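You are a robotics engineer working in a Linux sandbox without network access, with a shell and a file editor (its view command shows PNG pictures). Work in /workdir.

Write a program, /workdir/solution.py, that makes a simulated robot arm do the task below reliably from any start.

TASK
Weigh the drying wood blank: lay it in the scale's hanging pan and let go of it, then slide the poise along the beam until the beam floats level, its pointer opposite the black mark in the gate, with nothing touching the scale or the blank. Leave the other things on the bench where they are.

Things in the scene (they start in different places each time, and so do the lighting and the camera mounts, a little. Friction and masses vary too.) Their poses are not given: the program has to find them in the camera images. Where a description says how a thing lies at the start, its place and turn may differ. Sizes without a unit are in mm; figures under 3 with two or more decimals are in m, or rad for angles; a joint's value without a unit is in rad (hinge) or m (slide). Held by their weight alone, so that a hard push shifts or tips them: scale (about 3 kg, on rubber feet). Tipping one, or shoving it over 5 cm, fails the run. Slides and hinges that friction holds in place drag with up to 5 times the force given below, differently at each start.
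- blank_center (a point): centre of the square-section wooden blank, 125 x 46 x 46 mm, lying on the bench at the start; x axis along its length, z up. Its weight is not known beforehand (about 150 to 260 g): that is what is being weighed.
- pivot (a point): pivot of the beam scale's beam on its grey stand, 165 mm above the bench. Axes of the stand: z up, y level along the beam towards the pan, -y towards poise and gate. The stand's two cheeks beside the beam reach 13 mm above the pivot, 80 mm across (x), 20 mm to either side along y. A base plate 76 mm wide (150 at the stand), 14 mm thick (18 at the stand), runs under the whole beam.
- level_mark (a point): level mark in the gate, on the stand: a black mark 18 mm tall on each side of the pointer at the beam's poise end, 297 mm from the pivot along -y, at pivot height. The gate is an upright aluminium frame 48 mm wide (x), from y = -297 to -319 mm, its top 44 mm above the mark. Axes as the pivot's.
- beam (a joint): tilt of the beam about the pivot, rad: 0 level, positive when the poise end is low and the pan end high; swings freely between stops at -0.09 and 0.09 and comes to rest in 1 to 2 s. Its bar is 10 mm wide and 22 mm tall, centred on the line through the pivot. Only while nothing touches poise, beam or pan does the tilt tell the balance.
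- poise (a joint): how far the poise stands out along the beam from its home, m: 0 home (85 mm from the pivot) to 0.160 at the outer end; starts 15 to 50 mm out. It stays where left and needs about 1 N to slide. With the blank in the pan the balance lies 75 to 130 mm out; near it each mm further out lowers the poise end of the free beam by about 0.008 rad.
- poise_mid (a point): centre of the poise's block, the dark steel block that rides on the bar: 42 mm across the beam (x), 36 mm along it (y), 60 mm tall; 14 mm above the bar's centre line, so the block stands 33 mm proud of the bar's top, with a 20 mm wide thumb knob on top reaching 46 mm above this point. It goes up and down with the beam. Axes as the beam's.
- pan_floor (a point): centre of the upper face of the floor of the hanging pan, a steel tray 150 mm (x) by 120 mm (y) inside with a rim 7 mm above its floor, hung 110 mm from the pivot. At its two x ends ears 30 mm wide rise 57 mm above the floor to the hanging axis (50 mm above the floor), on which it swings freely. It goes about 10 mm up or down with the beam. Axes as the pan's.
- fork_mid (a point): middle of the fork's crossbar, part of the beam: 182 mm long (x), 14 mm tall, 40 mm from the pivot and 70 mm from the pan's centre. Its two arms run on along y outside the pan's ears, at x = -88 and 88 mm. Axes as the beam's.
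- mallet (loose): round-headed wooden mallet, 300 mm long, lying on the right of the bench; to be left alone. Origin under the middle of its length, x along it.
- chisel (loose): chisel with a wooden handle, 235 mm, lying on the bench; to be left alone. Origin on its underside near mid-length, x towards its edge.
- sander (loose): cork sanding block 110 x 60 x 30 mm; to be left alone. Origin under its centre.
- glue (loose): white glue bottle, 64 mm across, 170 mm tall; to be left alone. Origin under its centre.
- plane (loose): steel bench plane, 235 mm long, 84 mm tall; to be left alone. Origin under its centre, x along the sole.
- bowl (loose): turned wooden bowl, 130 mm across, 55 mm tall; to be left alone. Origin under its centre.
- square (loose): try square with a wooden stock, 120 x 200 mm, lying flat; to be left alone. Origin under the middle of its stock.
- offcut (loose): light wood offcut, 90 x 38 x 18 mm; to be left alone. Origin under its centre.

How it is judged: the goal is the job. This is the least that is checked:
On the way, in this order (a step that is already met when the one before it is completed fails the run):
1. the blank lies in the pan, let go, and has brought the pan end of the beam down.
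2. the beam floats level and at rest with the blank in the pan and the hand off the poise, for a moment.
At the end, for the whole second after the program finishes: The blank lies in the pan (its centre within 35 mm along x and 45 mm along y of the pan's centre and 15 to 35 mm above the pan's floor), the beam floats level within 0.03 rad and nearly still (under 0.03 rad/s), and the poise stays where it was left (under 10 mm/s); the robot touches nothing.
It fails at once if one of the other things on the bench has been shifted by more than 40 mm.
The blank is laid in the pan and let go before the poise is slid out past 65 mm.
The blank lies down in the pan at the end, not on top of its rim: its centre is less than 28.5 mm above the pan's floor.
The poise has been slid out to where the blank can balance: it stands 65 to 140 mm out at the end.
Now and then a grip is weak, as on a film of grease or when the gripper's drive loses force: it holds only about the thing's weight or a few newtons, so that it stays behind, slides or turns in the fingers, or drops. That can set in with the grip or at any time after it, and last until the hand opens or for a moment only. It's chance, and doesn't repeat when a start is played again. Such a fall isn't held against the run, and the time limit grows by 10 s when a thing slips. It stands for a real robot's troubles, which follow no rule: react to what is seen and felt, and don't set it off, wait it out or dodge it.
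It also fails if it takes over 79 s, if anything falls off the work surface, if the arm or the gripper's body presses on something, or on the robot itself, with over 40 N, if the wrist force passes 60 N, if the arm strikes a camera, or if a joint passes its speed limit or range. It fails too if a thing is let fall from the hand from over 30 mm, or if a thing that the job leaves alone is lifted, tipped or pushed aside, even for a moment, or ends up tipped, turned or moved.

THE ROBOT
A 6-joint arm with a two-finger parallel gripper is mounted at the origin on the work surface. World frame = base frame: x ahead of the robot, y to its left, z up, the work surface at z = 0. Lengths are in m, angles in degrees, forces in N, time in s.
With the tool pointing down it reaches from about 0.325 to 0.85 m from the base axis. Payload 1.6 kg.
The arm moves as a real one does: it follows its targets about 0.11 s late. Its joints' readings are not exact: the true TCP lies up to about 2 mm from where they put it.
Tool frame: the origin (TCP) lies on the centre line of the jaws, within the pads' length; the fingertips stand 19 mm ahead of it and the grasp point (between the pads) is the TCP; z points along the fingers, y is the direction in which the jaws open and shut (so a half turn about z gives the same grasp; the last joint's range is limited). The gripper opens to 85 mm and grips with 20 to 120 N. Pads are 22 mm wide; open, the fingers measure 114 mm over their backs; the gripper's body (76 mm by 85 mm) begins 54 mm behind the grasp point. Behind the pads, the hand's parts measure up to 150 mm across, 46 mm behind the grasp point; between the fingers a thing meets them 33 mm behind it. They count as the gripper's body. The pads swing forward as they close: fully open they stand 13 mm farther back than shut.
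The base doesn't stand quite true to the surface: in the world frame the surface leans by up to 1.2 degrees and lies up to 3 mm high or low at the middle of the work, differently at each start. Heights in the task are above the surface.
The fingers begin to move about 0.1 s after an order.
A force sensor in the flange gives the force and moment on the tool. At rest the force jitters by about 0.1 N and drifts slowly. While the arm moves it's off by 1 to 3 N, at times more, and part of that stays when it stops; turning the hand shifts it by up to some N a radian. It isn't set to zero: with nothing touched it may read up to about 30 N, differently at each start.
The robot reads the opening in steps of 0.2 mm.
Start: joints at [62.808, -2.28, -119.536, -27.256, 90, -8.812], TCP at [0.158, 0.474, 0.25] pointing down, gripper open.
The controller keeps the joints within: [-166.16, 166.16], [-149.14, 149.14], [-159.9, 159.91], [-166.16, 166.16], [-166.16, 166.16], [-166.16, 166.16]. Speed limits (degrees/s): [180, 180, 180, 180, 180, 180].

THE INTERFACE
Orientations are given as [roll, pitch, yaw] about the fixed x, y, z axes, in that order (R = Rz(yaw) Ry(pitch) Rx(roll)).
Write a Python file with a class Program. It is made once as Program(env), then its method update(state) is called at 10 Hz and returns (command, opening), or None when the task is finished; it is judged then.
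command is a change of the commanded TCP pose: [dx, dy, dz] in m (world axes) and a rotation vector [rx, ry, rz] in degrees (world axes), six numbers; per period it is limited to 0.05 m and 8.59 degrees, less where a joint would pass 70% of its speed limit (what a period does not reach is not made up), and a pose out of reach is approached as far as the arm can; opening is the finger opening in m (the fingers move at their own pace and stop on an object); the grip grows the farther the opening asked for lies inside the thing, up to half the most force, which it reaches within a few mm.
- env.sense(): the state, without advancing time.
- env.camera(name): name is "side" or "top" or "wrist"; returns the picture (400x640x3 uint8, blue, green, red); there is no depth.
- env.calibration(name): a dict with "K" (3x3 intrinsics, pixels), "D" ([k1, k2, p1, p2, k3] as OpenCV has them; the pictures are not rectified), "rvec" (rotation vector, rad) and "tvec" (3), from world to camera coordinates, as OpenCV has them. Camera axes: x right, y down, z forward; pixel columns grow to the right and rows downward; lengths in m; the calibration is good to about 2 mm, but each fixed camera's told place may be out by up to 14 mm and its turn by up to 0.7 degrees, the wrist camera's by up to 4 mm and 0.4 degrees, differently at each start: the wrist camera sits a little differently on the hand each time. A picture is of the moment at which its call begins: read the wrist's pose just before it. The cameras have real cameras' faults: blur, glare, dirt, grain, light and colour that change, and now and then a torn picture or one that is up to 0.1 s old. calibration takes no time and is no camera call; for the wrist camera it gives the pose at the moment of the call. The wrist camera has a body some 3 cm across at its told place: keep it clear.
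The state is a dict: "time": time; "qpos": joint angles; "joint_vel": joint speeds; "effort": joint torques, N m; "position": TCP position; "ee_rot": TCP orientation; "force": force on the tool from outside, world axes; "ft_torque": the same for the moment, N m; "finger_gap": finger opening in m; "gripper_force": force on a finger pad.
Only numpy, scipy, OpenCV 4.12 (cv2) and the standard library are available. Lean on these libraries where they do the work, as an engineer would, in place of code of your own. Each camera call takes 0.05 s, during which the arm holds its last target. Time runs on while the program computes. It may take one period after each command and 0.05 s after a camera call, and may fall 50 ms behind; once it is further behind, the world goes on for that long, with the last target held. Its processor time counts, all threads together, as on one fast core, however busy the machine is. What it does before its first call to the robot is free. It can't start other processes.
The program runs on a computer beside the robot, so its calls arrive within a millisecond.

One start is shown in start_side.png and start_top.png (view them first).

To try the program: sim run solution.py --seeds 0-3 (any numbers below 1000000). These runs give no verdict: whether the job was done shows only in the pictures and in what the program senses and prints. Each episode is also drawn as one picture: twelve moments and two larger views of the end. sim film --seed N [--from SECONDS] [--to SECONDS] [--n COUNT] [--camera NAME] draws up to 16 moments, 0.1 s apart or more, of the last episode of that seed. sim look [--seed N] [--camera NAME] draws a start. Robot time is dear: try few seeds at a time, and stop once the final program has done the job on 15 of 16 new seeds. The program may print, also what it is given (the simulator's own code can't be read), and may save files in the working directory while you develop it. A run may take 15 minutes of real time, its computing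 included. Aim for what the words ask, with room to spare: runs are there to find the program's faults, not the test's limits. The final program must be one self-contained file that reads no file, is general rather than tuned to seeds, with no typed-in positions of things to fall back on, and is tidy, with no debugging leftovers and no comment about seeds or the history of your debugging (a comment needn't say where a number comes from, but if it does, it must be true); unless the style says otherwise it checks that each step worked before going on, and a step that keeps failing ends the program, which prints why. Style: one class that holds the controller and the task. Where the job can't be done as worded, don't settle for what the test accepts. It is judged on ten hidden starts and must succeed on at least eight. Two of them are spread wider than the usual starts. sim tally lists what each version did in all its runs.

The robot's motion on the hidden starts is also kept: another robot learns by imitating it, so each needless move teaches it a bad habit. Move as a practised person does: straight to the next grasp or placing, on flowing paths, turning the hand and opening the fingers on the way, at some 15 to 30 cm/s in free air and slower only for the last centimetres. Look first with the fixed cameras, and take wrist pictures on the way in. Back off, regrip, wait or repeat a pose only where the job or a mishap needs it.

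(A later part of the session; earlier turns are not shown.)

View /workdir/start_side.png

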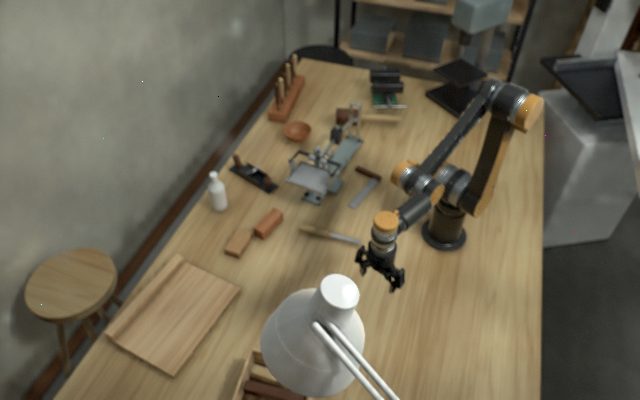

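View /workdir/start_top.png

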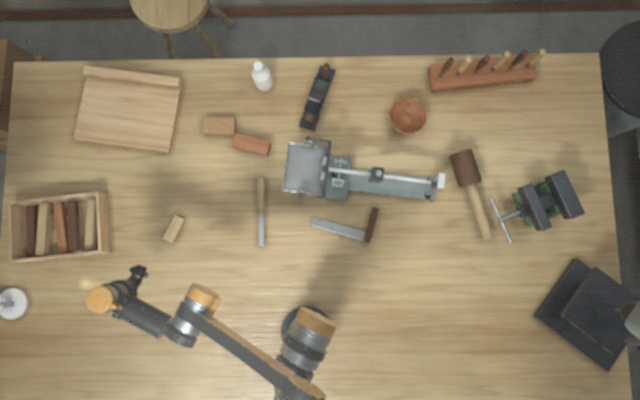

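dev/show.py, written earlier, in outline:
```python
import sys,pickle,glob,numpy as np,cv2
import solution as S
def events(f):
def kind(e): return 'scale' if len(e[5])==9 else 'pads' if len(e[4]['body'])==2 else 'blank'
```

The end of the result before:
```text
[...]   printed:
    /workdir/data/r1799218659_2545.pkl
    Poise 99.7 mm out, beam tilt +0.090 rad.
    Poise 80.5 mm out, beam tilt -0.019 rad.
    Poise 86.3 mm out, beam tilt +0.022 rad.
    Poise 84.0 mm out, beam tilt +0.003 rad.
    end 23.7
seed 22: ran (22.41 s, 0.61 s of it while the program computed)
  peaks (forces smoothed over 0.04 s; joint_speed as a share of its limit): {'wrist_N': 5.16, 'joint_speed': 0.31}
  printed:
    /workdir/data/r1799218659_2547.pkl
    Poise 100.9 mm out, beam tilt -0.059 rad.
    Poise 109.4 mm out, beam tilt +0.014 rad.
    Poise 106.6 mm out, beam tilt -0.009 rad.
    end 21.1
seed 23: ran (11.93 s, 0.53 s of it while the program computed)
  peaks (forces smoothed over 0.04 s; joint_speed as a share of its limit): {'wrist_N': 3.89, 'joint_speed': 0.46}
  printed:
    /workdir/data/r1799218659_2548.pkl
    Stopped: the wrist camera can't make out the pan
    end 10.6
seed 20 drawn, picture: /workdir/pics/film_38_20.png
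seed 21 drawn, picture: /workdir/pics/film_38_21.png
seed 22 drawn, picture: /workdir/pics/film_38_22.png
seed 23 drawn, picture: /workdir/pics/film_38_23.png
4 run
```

```bash
cd /workdir; python3 dev/show.py 29106 fp 5 7.5 | grep scale; cp m.png w.png; python3 dev/show.py 2548 fp 0 9.3 | grep -v listcomp; python3 dev/show.py 29105 t 10 24 | cut -c1-150 | grep -v read_beam
```

View /workdir/m.png

View /workdir/w.png

```text
   6.03 lay_blank.go.look_at_load scale [ 440.6 -144.1  165.7    0.5   -1.  -198.4   91.4   33.    -6.3] n=41 0.89
   6.38 lay_blank.go.look_at_load scale [ 441.8 -142.   163.4    0.2   -1.1 -193.1   90.6   33.   -11.1] n=95 0.50
   6.72 lay_blank.look_at_load scale [ 442.5 -138.9  163.9    0.    -1.  -197.2   89.9   33.   -10.1] n=137 0.48
   6.88 lay_blank.look_at_load scale [ 443.7 -142.7  161.6    0.8   -1.4 -183.4   90.1   33.    -2. ] n=147 0.49
   7.03 lay_blank.look_at_load scale [ 443.8 -143.6  161.6    1.    -1.5 -180.2   92.    33.    -5.6] n=151 0.46
   7.17 lay_blank.look_at_load scale [ 443.7 -143.7  161.8    0.8   -1.6 -184.4   91.7   33.    -9. ] n=152 0.46
   7.33 lay_blank.look_at_load scale [ 443.5 -143.4  161.6    1.    -1.2 -187.    91.1   33.    -1.7] n=152 0.41
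   7.47 lay_blank.look_at_load scale [ 443.7 -144.   161.3    1.1   -2.2 -181.3   91.8   33.    -3.5] n=153 0.49
   0.00 calibrate_wrist pads [ 0.1 -2.1  3.7 -0.  -0.  -0. ] n=44 0.90
   1.78 reach_blank.hover.go.look_at_blank scale [ 514.2   26.9  164.3   -0.9   -1.8 -178.5   89.5   33.    -2.3] n=55 0.65
   1.78 reach_blank.hover.go.look_at_blank blank [ 497.4  253.5   24.     0.3   -0.6 -185.7] n=36 0.88
   2.13 reach_blank.hover.go.look_at_blank scale [ 513.1   24.9  165.6   -0.7   -2.  -179.9   90.7   33.    -0.6] n=71 0.56
   2.13 reach_blank.hover.go.look_at_blank blank [ 502.8  244.4   29.7    0.2   -1.  -192.6] n=34 0.68
   2.48 reach_blank.hover.go.look_at_blank scale [ 512.    28.1  161.3   -2.    -2.  -176.9   81.6   33.    20.6] n=92 0.79
   2.48 reach_blank.hover.go.look_at_blank blank [ 498.5  255.3   24.8   -0.2   -0.5 -175.2] n=34 0.80
   2.83 reach_blank.hover.look_at_blank blank [ 496.5  254.4   22.9   -0.7   -0.1 -161.9] n=34 0.80
   2.98 reach_blank.hover.go.look_at_blank blank [ 495.6  254.1   21.6   -1.8   -0.5 -159.1] n=34 0.88
   3.33 reach_blank.hover.go.look_at_blank blank [ 496.4  254.4   22.2   -2.9   -0.7 -160. ] n=40 0.88
   3.68 reach_blank.hover.look_at_blank blank [ 496.7  254.6   22.7   -4.7   -1.3 -159.1] n=47 0.94
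   6.03 grip_blank.draw_blank_clear blank [ 502.   289.    19.4   -5.    -0.3 -159. ] n=41 0.94
   7.78 lay_blank.go.look_at_load blank [  0.7  -0.  -17.9  -0.3   2.7  -2. ] n=46 0.90
   7.78 lay_blank.go.look_at_load blank [  1.4  -0.2 -15.7   1.4  31.7  -1.6] n=49 0.88
   8.13 lay_blank.go.look_at_load blank [  0.7   0.1 -16.8   0.6   3.6  -8.2] n=46 0.94
   8.13 lay_blank.go.look_at_load blank [  1.4  -0.1 -15.5   1.6  31.6  -3.8] n=48 1.00
   8.13 lay_blank.go.look_at_load scale [ 510.8   40.8  160.8   -1.8   -3.2 -180.6   87.4   33.    35.4] n=93 0.60
   8.48 lay_blank.look_at_load blank [  0.8  -0.1 -16.    0.5   5.   -8.8] n=47 0.94
   8.48 lay_blank.look_at_load blank [  1.4  -0.3 -15.    1.4  33.   -3.4] n=48 1.00
   8.48 lay_blank.look_at_load scale [ 515.2   40.   163.5   -1.5   -2.9 -171.7   89.5   33.    38. ] n=147 0.56
   8.63 lay_blank.look_at_load blank [  0.7  -0.4 -16.4   1.4   5.5  -0.2] n=47 0.97
   8.63 lay_blank.look_at_load blank [  1.3  -0.3 -15.2   1.4  33.6  -2.9] n=48 0.94
   8.63 lay_blank.look_at_load scale [ 515.5   40.   161.4   -2.8   -2.3 -169.9   87.3   33.    22.4] n=153 0.43
   8.78 lay_blank.look_at_load blank [  0.8  -0.4 -16.8   1.    6.3  -0.4] n=46 0.97
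   8.78 lay_blank.look_at_load blank [  1.3  -0.2 -15.3   1.   34.2  -3.8] n=48 0.91
   8.78 lay_blank.look_at_load scale [ 515.3   38.7  163.    -1.1   -3.4 -167.9   92.    33.    32.1] n=167 0.51
   8.93 lay_blank.look_at_load blank [  0.8  -0.3 -16.8   0.7   6.1   1.3] n=46 1.00
   8.93 lay_blank.look_at_load blank [  1.3  -0.2 -15.4   1.   33.6  -2.9] n=48 0.91
   8.93 lay_blank.look_at_load scale [ 515.9   39.   163.9   -1.9   -3.8 -162.5   91.1   33.    26.3] n=174 0.54
   9.08 lay_blank.look_at_load blank [  0.8  -0.3 -16.8   0.7   6.    1.3] n=46 1.00
   9.08 lay_blank.look_at_load blank [  1.3  -0.2 -15.4   1.   33.8  -2.7] n=48 0.91
   9.08 lay_blank.look_at_load scale [ 515.8   39.   163.3   -1.9   -3.4 -163.5   90.9   33.    28.4] n=174 0.56
   9.23 lay_blank.look_at_load blank [  0.8  -0.3 -16.8   0.7   6.    1.2] n=46 1.00
   9.23 lay_blank.look_at_load blank [  1.3  -0.2 -15.4   1.   33.7  -2.7] n=48 0.91
   9.23 lay_blank.look_at_load scale [ 515.8   39.   163.2   -1.9   -3.4 -163.8   90.6   33.    29.3] n=174 0.55
10.11 [ 472.9 -107.8  262.7] [  1.1 -39.8   0.1] [ 0. -1.  3.] [ 0.4  2.  -1.2] 59.9/60 0N balance.reach_poise.go 53ms
10.26 [ 473.5 -131.   264.3] [ -0.1 -24.6  -5.2] [ 0. -1.  3.] [ 0.3 -2.5 -0.4] 60.1/60 0N balance.slide_poise.go 53ms
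10.41 [ 473.2 -146.7  264.5] [ -0.6  -8.5 -14.2] [ 0. -1.  3.] [-0.1 -0.9 -1. ] 60.1/60 0N balance.slide_poise.go 0ms
10.51 [ 473.7 -152.9  261.9] [ -1.   -2.3 -25.1] [ 0. -1.  3.] [ 0.2 -1.3  1.3] 60.1/60 0N balance.slide_poise.go 0ms
10.61 [ 473.2 -154.5  253.4] [ -0.4  -0.7 -30. ] [ 0. -1.  3.] [ 0.5 -2.3 -0.1] 60.1/60 0N balance.slide_poise.go 0ms
10.71 [ 473.  -154.3  240.8] [ -0.1  -2.7 -26.3] [ 0. -1.  3.] [ 0.8 -1.9 -0.2] 60.1/60 0N balance.slide_poise.go 0ms
10.81 [ 473.3 -153.4  228. ] [ -0.1  -7.4 -18. ] [ 0. -1.  3.] [-0.3 -1.  -1. ] 60.1/60 0N balance.slide_poise.go 0ms
10.91 [ 473.5 -154.6  218.9] [ -0.1 -12.4  -8.7] [ 0. -1.  3.] [ 0.  -1.4 -0.2] 60.1/60 0N balance.slide_poise.go 0ms
11.01 [ 473.5 -158.6  214.2] [  0.2 -15.4  -3.4] [ 0. -1.  3.] [ 1.2 -1.1 -1.1] 60.1/60 0N balance.slide_poise.go 0ms
11.11 [ 472.6 -164.3  211.9] [  1.4 -17.3  -0.5] [ 0. -1.  3.] [-0.  -1.2 -1. ] 60.1/60 0N balance.slide_poise.go 0ms
11.21 [ 473.1 -171.2  212.5] [  1.2 -18.   -0.3] [ 0. -1.  3.] [-0.9  2.7 -1.1] 60.1/60 2N balance.slide_poise.go 0ms
11.31 [ 473.5 -178.8  213.1] [  1.2 -18.1  -0.2] [ 0. -1.  3.] [-2.6  2.7 -2.4] 60.1/60 2N balance.slide_poise.go 0ms
11.41 [ 473.7 -186.7  213.8] [  1.3 -17.8  -0.2] [ 0. -1.  3.] [-3.4  2.8 -2.7] 60.1/60 2N balance.slide_poise.go 1ms
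11.51 [ 474.  -194.4  214.5] [  1.4 -17.7  -0.2] [ 0. -1.  3.] [-3.4  2.7 -2.6] 60.1/60 2N balance.slide_poise.go 0ms
11.61 [ 474.2 -202.1  215.1] [  1.5 -17.6  -0.1] [ 0. -1.  3.] [-3.4  2.9 -2.9] 60.1/60 2N balance.slide_poise.go 0ms
11.71 [ 474.5 -209.8  215.8] [  1.5 -17.6  -0.1] [ 0. -1.  3.] [-4.2  3.  -2.1] 60.1/60 2N balance.slide_poise.go 0ms
11.81 [ 474.8 -217.4  216.5] [  1.6 -17.6  -0. ] [ 0. -1.  3.] [-4.4  2.7 -3.9] 60.1/60 2N balance.slide_poise.go 0ms
11.91 [ 475.1 -225.1  217.2] [  1.5 -16.3  -0.1] [ 0. -1.  3.] [-2.7  2.5 -3.6] 60.1/60 2N balance.slide_poise.go 0ms
12.01 [ 475.5 -232.5  217.9] [  1.4 -14.1  -0.4] [ 0. -1.  3.] [-3.3  2.2 -3.9] 60.1/60 2N balance.slide_poise.go 0ms
12.11 [ 476.  -239.1  218.8] [  1.1 -10.1  -1. ] [ 0. -1.  3.] [-1.6  2.4 -3.3] 60.1/60 2N balance.slide_poise.go 0ms
12.21 [ 476.3 -244.3  219.6] [ 0.7 -6.3 -1.7] [ 0. -1.  3.] [-2.5  2.2 -3.3] 60.1/60 2N balance.slide_poise.go 0ms
12.31 [ 476.6 -247.3  220.1] [ 0.5 -3.3 -2.2] [ 0. -1.  3.] [-1.6  1.8 -3.8] 60.1/60 2N balance.slide_poise.go 0ms
12.41 [ 476.7 -248.7  220.4] [ 0.4 -1.9 -2.4] [ 0. -1.  3.] [-1.6  1.2 -3.4] 60.1/60 2N balance.slide_poise.go 0ms
12.51 [ 476.7 -249.   220.4] [ 0.2  2.1 -2.5] [ 0. -1.  3.] [-2.4  2.1 -3.9] 60.1/60 2N balance.slide_poise.go 0ms
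12.61 [ 476.8 -248.9  220.5] [ 0.   4.4 -4. ] [ 0. -1.  3.] [-1.7  1.  -3.2] 60.1/60 1N balance.slide_poise.go 0ms
12.71 [ 477.2 -247.9  221.3] [-0.4  5.8 -6.3] [ 0. -1.  3.] [-0.1 -1.9 -0.5] 60.1/60 0N balance.slide_poise.go 0ms
12.81 [ 476.7 -245.1  219.8] [ 0.1  1.6 -6.3] [ 0. -1.  3.] [-0.1 -1.7  0.4] 60.1/60 0N balance.slide_poise.go 0ms
12.91 [ 476.8 -242.3  218.2] [ 0.  -1.2 -4.6] [ 0. -1.  3.] [ 0.7 -1.5 -1.3] 60.1/60 0N balance.slide_poise.go 0ms
15.26 [ 476.6 -242.   216.1] [-0.1 -1.3 -6.2] [ 0. -1.  3.] [ 0.2 -1.6 -0.7] 60.1/60 0N balance.slide_poise.go 57ms
15.41 [ 476.6 -242.   215.6] [ -0.8  -0.6 -12.8] [ 0. -1.  3.] [ 0.4 -1.9 -0.2] 60.1/60 0N balance.slide_poise.go 0ms
15.51 [ 476.3 -241.8  212.1] [ -1.2   1.  -16.4] [ 0. -1.  3.] [ 1.1 -1.7 -0.2] 60.1/60 0N balance.slide_poise.go 0ms
15.61 [ 475.4 -241.1  205.4] [ -0.7   3.1 -13.3] [ 0. -1.  3.] [ 0.1 -1.2  0.2] 60.1/60 0N balance.slide_poise.go 0ms
15.71 [ 474.2 -239.6  198.8] [ 0.2  5.4 -6.6] [ 0. -1.  3.] [ 1.2 -2.3 -0.8] 60.1/60 0N balance.slide_poise.go 0ms
15.81 [ 473.9 -236.6  195.2] [ 0.4  6.3 -3. ] [ 0. -1.  3.] [ 0.2 -2.4  0.1] 60.1/60 0N balance.slide_poise.go 0ms
15.91 [ 473.9 -232.9  193.5] [ 0.3  5.  -1.3] [ 0. -1.  3.] [ 0.5 -2.1 -0.9] 60.1/60 0N balance.slide_poise.go 0ms
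16.01 [ 473.9 -229.6  193.8] [ 0.3  3.  -1.6] [ 0. -1.  3.] [ 1.2 -5.4 -1. ] 60.1/60 2N balance.slide_poise.go 0ms
16.11 [ 473.6 -228.4  194.7] [ 0.5  1.8 -2.5] [ 0. -1.  3.] [ 0.3 -5.7 -0.6] 60.1/60 2N balance.slide_poise.go 0ms
16.21 [ 473.5 -226.7  194.8] [ 0.6  0.1 -2.6] [ 0. -1.  3.] [ 0.6 -5.7  0.2] 60.1/60 2N balance.slide_poise.go 0ms
16.31 [ 473.6 -226.1  194.8] [ 0.8 -4.5 -2.6] [ 0. -1.  3.] [-0.1 -5.4  0.4] 60.1/60 2N balance.slide_poise.go 1ms
16.41 [ 473.6 -226.   194.8] [ 0.8 -8.4  0.7] [ 0. -1.  3.] [-0.6 -5.4  0.5] 60.1/60 2N balance.slide_poise.go 0ms
16.51 [ 473.9 -226.6  195. ] [  0.5 -11.6   7.1] [ 0. -1.  3.] [-0.5 -2.2 -1. ] 60.1/60 0N balance.slide_poise.go 0ms
16.61 [ 474.8 -229.6  197.8] [-0.5 -8.4 11. ] [ 0. -1.  3.] [ 0.1 -1.1 -1. ] 60.1/60 0N balance.slide_poise.go 0ms
16.71 [ 474.3 -234.3  203.2] [ 0.  -3.6  8.8] [ 0. -1.  3.] [ 0.7 -2.6 -0.5] 60.1/60 0N balance.slide_poise.go 0ms
16.81 [ 473.9 -236.7  209.8] [ 0.4 -1.2  2.2] [ 0. -1.  3.] [-0.1 -1.9 -1.6] 60.1/60 0N balance.slide_poise.go 0ms
18.11 [ 474.  -236.4  214.6] [ 0.3 -1.2 -7.4] [ 0. -1.  2.] [ 0.3 -1.5 -0.6] 60.1/60 0N balance.slide_poise.go 52ms
18.26 [ 474.3 -236.6  214.8] [ -0.   -2.3 -12.5] [ 0. -1.  2.] [ 0.8 -1.1 -0.6] 60.1/60 0N balance.slide_poise.go 0ms
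18.36 [ 474.8 -237.   212.2] [ -0.5  -4.7 -14.8] [ 0. -1.  2.] [ 0.7 -0.9  0.1] 60.1/60 0N balance.slide_poise.go 0ms
18.46 [ 474.5 -237.9  206.6] [ 0.1 -8.5 -9.1] [ 0. -1.  2.] [ 0.4 -1.1 -0.6] 60.1/60 0N balance.slide_poise.go 1ms
18.56 [ 474.2 -240.5  201.7] [  0.6 -10.6  -4.3] [ 0. -1.  2.] [ 0.7 -1.1 -0.5] 60.1/60 0N balance.slide_poise.go 0ms
18.66 [ 473.4 -244.1  199.1] [  1.5 -10.2  -1.6] [ 0. -1.  2.] [-0.1 -0.5 -0.9] 60.1/60 0N balance.slide_poise.go 0ms
18.76 [ 473.9 -248.7  199.3] [ 1.1 -7.1 -1.9] [ 0. -1.  2.] [ 0.1 -1.1 -1.1] 60.1/60 0N balance.slide_poise.go 0ms
18.86 [ 474.5 -251.   199. ] [ 0.5 -4.8 -1.6] [ 0. -1.  2.] [-2.8  2.8 -2. ] 60.1/60 2N balance.slide_poise.go 0ms
18.96 [ 474.6 -252.9  199.2] [ 0.4 -2.9 -1.8] [ 0. -1.  2.] [-3.4  1.9 -1.6] 60.1/60 2N balance.slide_poise.go 0ms
19.06 [ 474.6 -253.6  199.5] [ 0.2  1.8 -2.1] [ 0. -1.  2.] [-3.2  1.4 -1.6] 60.1/60 2N balance.slide_poise.go 1ms
19.16 [ 474.7 -253.7  199.6] [-0.1  5.6  2.7] [ 0. -1.  2.] [-2.6  0.7 -2.4] 60.1/60 1N balance.slide_poise.go 0ms
19.26 [ 474.8 -252.9  201.7] [-0.5  8.6  5.6] [ 0. -1.  2.] [-0.7 -3.2 -0.1] 60.1/60 0N balance.slide_poise.go 0ms
19.36 [ 474.2 -249.4  205.6] [-0.   4.9  6.5] [ 0. -1.  2.] [-0.3 -3.  -0.8] 60.1/60 0N balance.slide_poise.go 0ms
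19.46 [ 474.1 -244.3  209.6] [ 0.1 -0.2  2.5] [ 0. -1.  2.] [ 0.3 -1.5 -1.2] 60.1/60 0N balance.slide_poise.go 0ms
21.51 [ 474.  -242.9  214.7] [ 0.3 -1.4 -6.2] [ 0. -1.  2.] [ 0.2 -1.5 -0.8] 60.1/60 0N balance.slide_poise.go 49ms
21.66 [ 474.1 -242.9  214.8] [  0.3  -0.8 -13.6] [ 0. -1.  2.] [-0.7 -1.5 -1.1] 60.1/60 0N balance.slide_poise.go 1ms
21.76 [ 474.9 -243.5  213. ] [ -0.5   1.9 -19.2] [ 0. -1.  2.] [ 0.5 -1.7  0.5] 60.1/60 0N balance.slide_poise.go 0ms
21.86 [ 474.1 -243.   205.5] [  0.2   4.9 -15.2] [ 0. -1.  2.] [ 1.2 -1.5 -0.2] 60.1/60 0N balance.slide_poise.go 1ms
21.96 [ 473.3 -241.3  198. ] [ 0.7  7.9 -7.7] [ 0. -1.  2.] [-0.5 -1.8 -0.9] 60.1/60 0N balance.slide_poise.go 0ms
22.06 [ 473.1 -238.   193.9] [ 0.9  7.7 -3.6] [ 0. -1.  2.] [ 0.  -1.9 -1. ] 60.1/60 0N balance.slide_poise.go 0ms
22.16 [ 473.1 -233.4  192. ] [ 0.7  4.7 -1.6] [ 0. -1.  2.] [ 0.4 -2.6 -1.8] 60.1/60 0N balance.slide_poise.go 0ms
22.26 [ 473.4 -230.1  192.3] [ 0.4  1.4 -1.9] [ 0. -1.  2.] [ 0.7 -4.   0.4] 60.1/60 1N balance.slide_poise.go 0ms
22.36 [ 473.3 -228.9  192.8] [ 0.5  0.2 -2.5] [ 0. -1.  2.] [-0.5 -5.1  0.6] 60.1/60 2N balance.slide_poise.go 0ms
22.46 [ 473.3 -228.3  192.9] [ 0.7 -4.4 -2.6] [ 0. -1.  2.] [-0.9 -4.7  0.2] 60.1/60 2N balance.slide_poise.go 1ms
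22.56 [ 473.4 -228.1  192.9] [ 0.8 -8.3  0.9] [ 0. -1.  2.] [-0.4 -5.   0.4] 60.1/60 2N balance.slide_poise.go 0ms
22.66 [ 473.7 -228.8  193.3] [  0.4 -11.4   7.6] [ 0. -1.  2.] [-0.  -1.9 -0.9] 60.1/60 0N balance.slide_poise.go 0ms
22.76 [ 474.5 -231.7  196. ] [-0.6 -8.2 11.9] [ 0. -1.  2.] [ 1.1 -1.  -1.4] 60.1/60 0N balance.slide_poise.go 1ms
22.86 [ 473.9 -236.4  202.1] [-0.1 -3.5  9.3] [ 0. -1.  2.] [ 1.3 -1.6 -1.6] 60.1/60 0N balance.slide_poise.go 0ms
22.96 [ 473.5 -238.7  209. ] [ 0.4 -1.2  2.4] [ 0. -1.  2.] [ 0.5 -2.1  0.1] 60.1/60 0N balance.slide_poise.go 0ms
```

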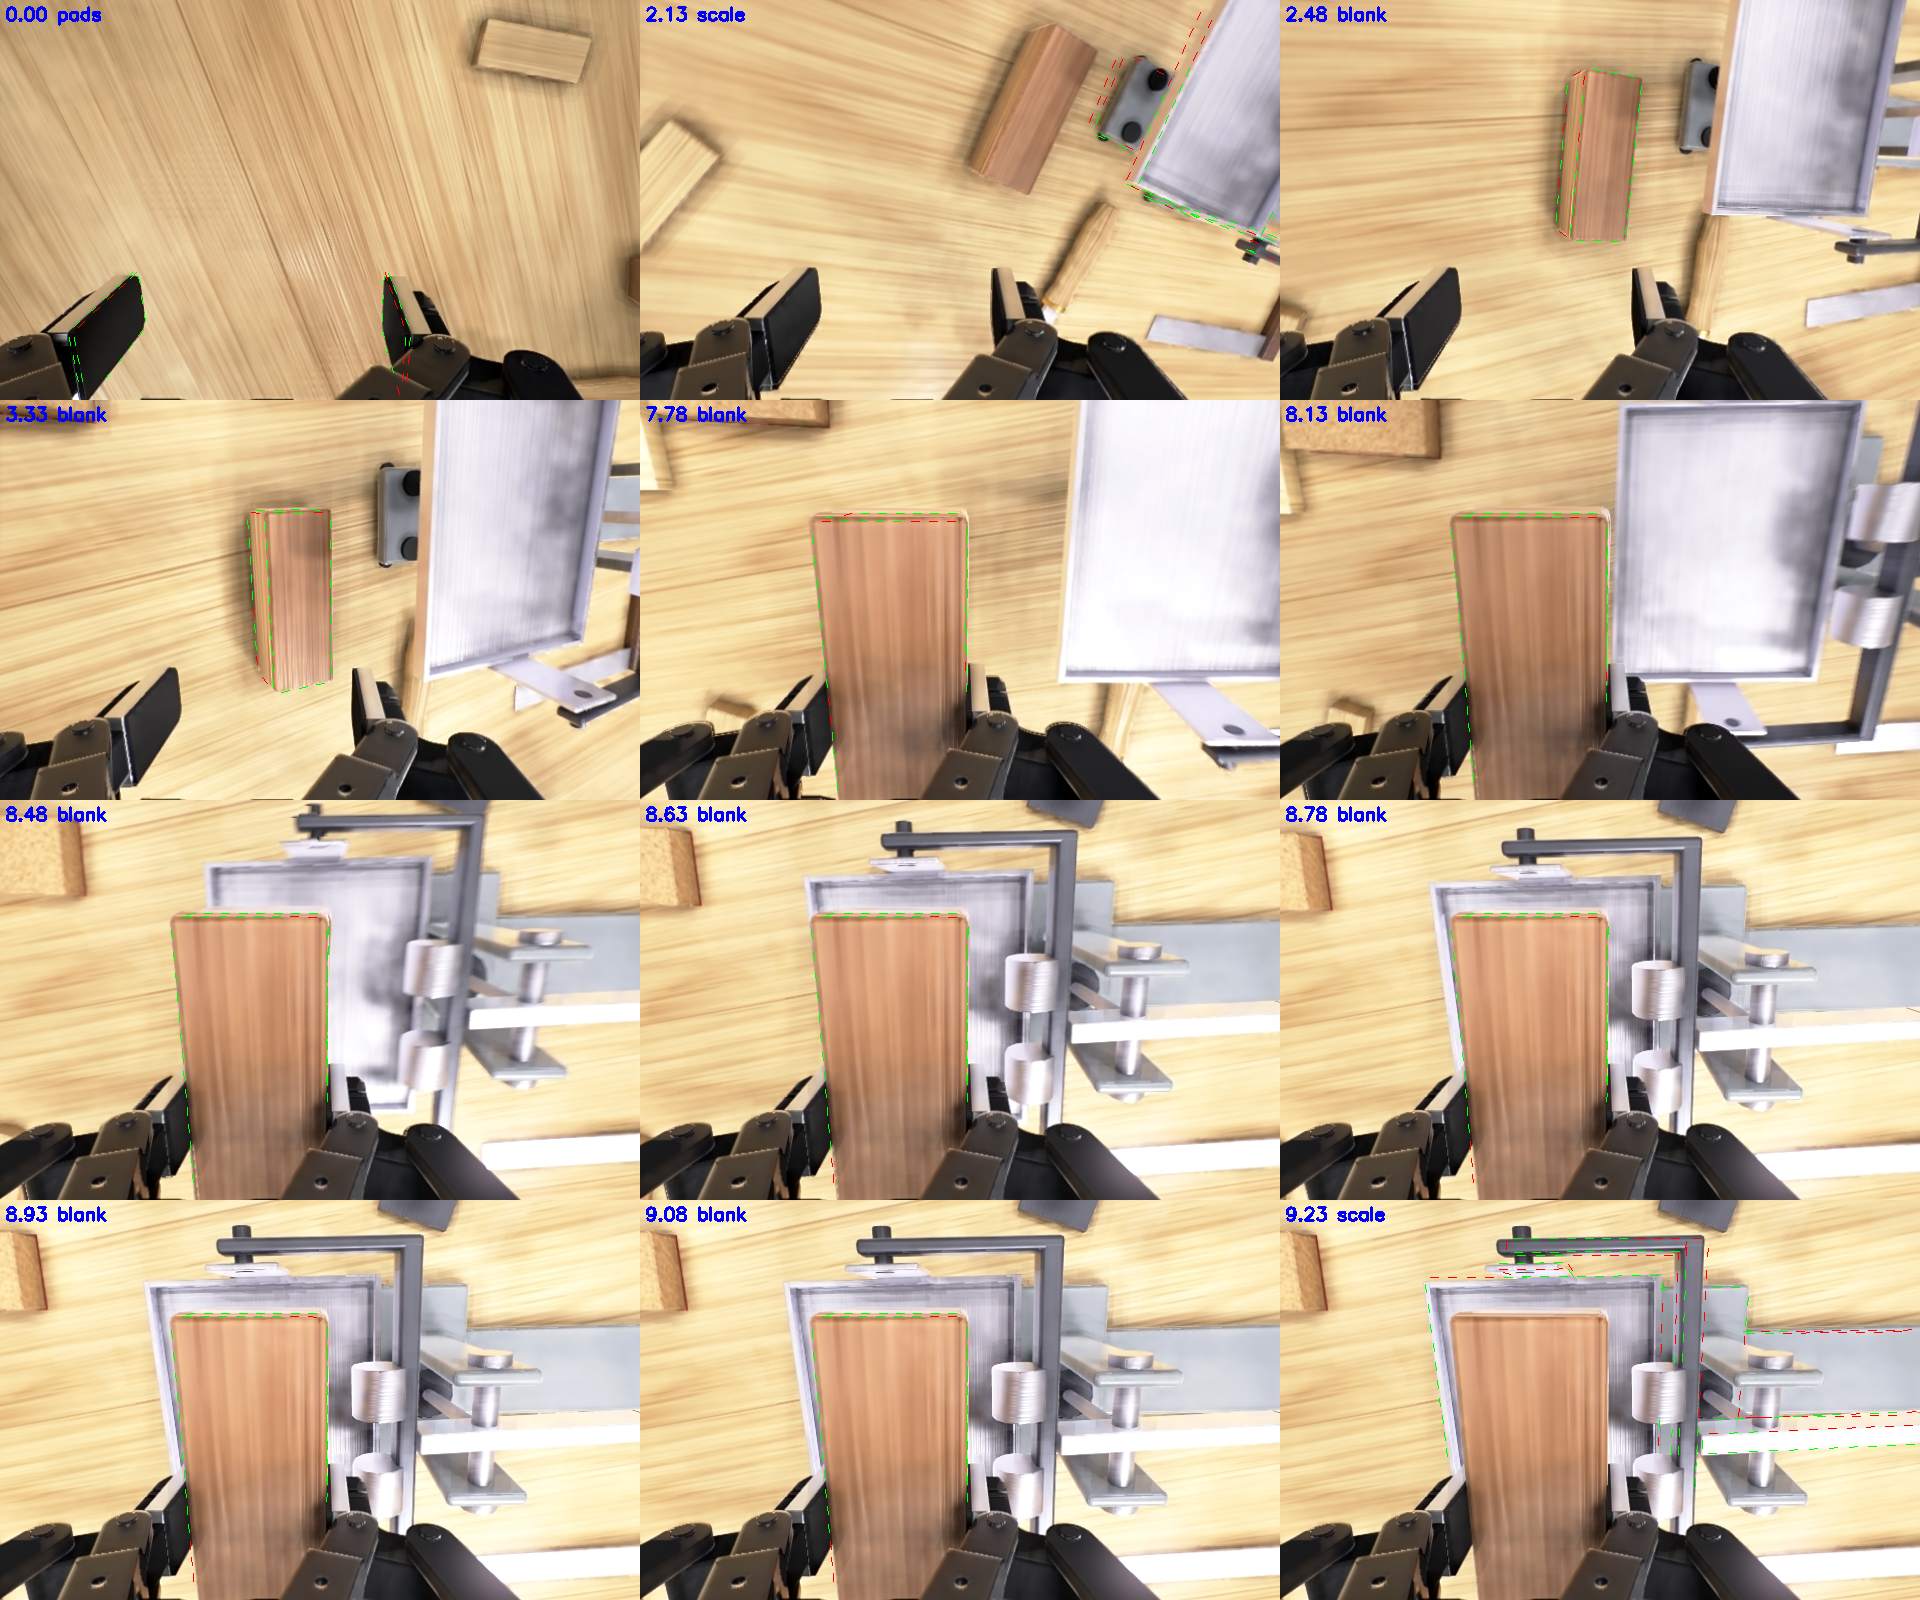

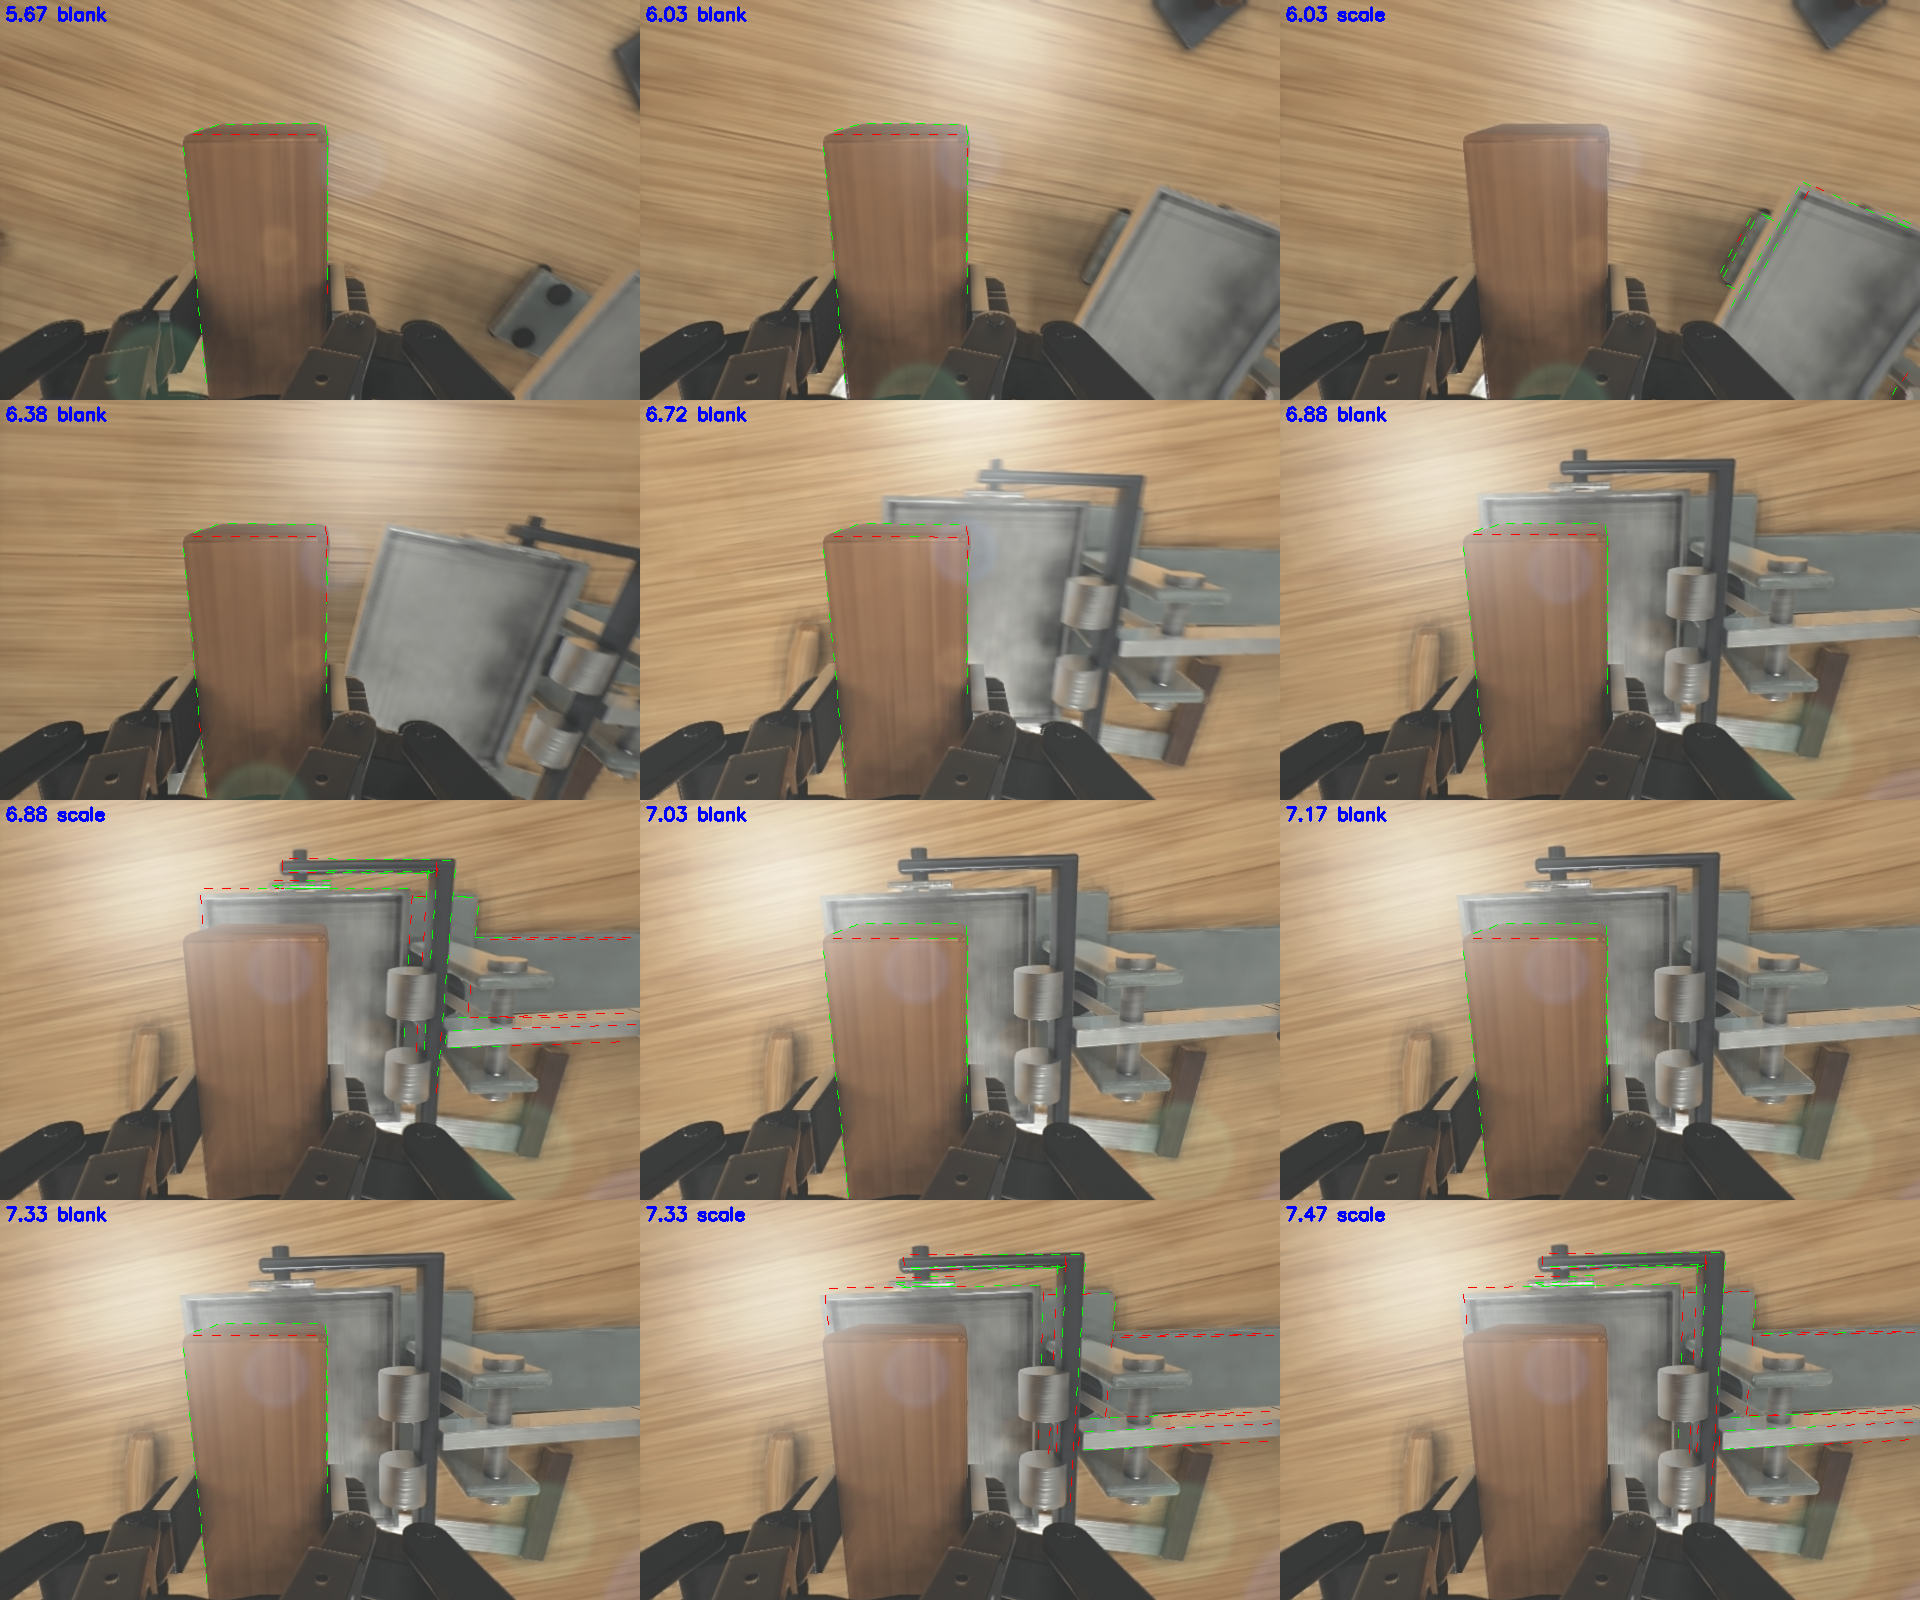

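```bash
cd /workdir; export OMP_NUM_THREADS=1 OPENBLAS_NUM_THREADS=1; cat > dev/t_push.py <<'E'
import sys;sys.path.insert(0,'dev')
from show import *
for f in (sys.argv[1:] or sorted(glob.glob('data/r*'))):
    ev=[e for e in events(f) if e[0]!='pic'];o='';tilt=-.09;seg=[];fits=[]
    for e in ev:
        if e[0]=='tick' and 'slide_poise' in e[4]: seg.append(e)
        if e[0]=='fit' and 'read_beam' in e[2]: fits.append(e[8].state)
        if e[0]=='tick' and fits and 'read_beam' not in e[4]:
            if not seg[:-1]: continue
            nxt=[seg.pop()] if 'slide_poise' in e[4] else []
            q=fits[-1];P=S.Program(None);P.scale=S.thing(S.SCALE,q,None) if S.thing.__code__.co_argcount==3 else S.thing(S.SCALE,q);P.finger_offset=0
            Y=lambda p:((p[:3]-q[:3])@S.attitude(q))[1]
            ys=np.array([Y(x[2]) for x in seg]);ym=np.array([Y(x[1]['position']) for x in seg]);side=1 if ys.min()<ys[-1]-.004 else -1
            g=ys.min() if side==1 else ys.max();m=ym.min() if side==1 else ym.max();ideal=Y(P.at_poise(q[7],tilt,0,side))
            o+=' | %+d t%+.0f cmd%+.1f meas%+.1f'%(side,tilt*1e3,(g-ideal)*1e3,(m-ideal)*1e3);tilt=q[6];seg=nxt;fits=[]
    print(f[-9:],o)
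E
python3 dev/t_push.py
```

```text
16363.pkl  | +1 t-90 cmd-1.4 meas-0.2 | +1 t-91 cmd-2.4 meas-1.0
18571.pkl  | +1 t-90 cmd-1.1 meas-0.9 | +1 t+91 cmd-8.1 meas-7.9 | +1 t-30 cmd-0.6 meas+0.2
18572.pkl 
18568.pkl  | +1 t-90 cmd+0.4 meas+0.3 | +1 t-92 cmd-0.6 meas-0.6 | +1 t+53 cmd+5.6 meas+5.1
18573.pkl 
29105.pkl  | +1 t-90 cmd-1.7 meas-0.1 | +1 t+20 cmd+6.8 meas+8.0 | +1 t-14 cmd-2.3 meas-0.2 | +1 t+27 cmd+7.7 meas+8.4
29106.pkl 
_2544.pkl  | +1 t-90 cmd-1.5 meas-0.0 | +1 t-83 cmd-1.9 meas-0.3 | +1 t+88 cmd-6.1 meas-5.2 | +1 t-37 cmd-2.2 meas-0.0
_2545.pkl  | +1 t-90 cmd-0.4 meas-0.1 | +1 t+90 cmd-7.0 meas-6.3 | +1 t-20 cmd-0.8 meas+0.2 | -1 t+22 cmd+0.0 meas-0.1
_2547.pkl  | +1 t-90 cmd-0.3 meas+0.4 | +1 t-60 cmd-1.0 meas+0.1 | -1 t+15 cmd+0.3 meas+0.5
_2548.pkl
```

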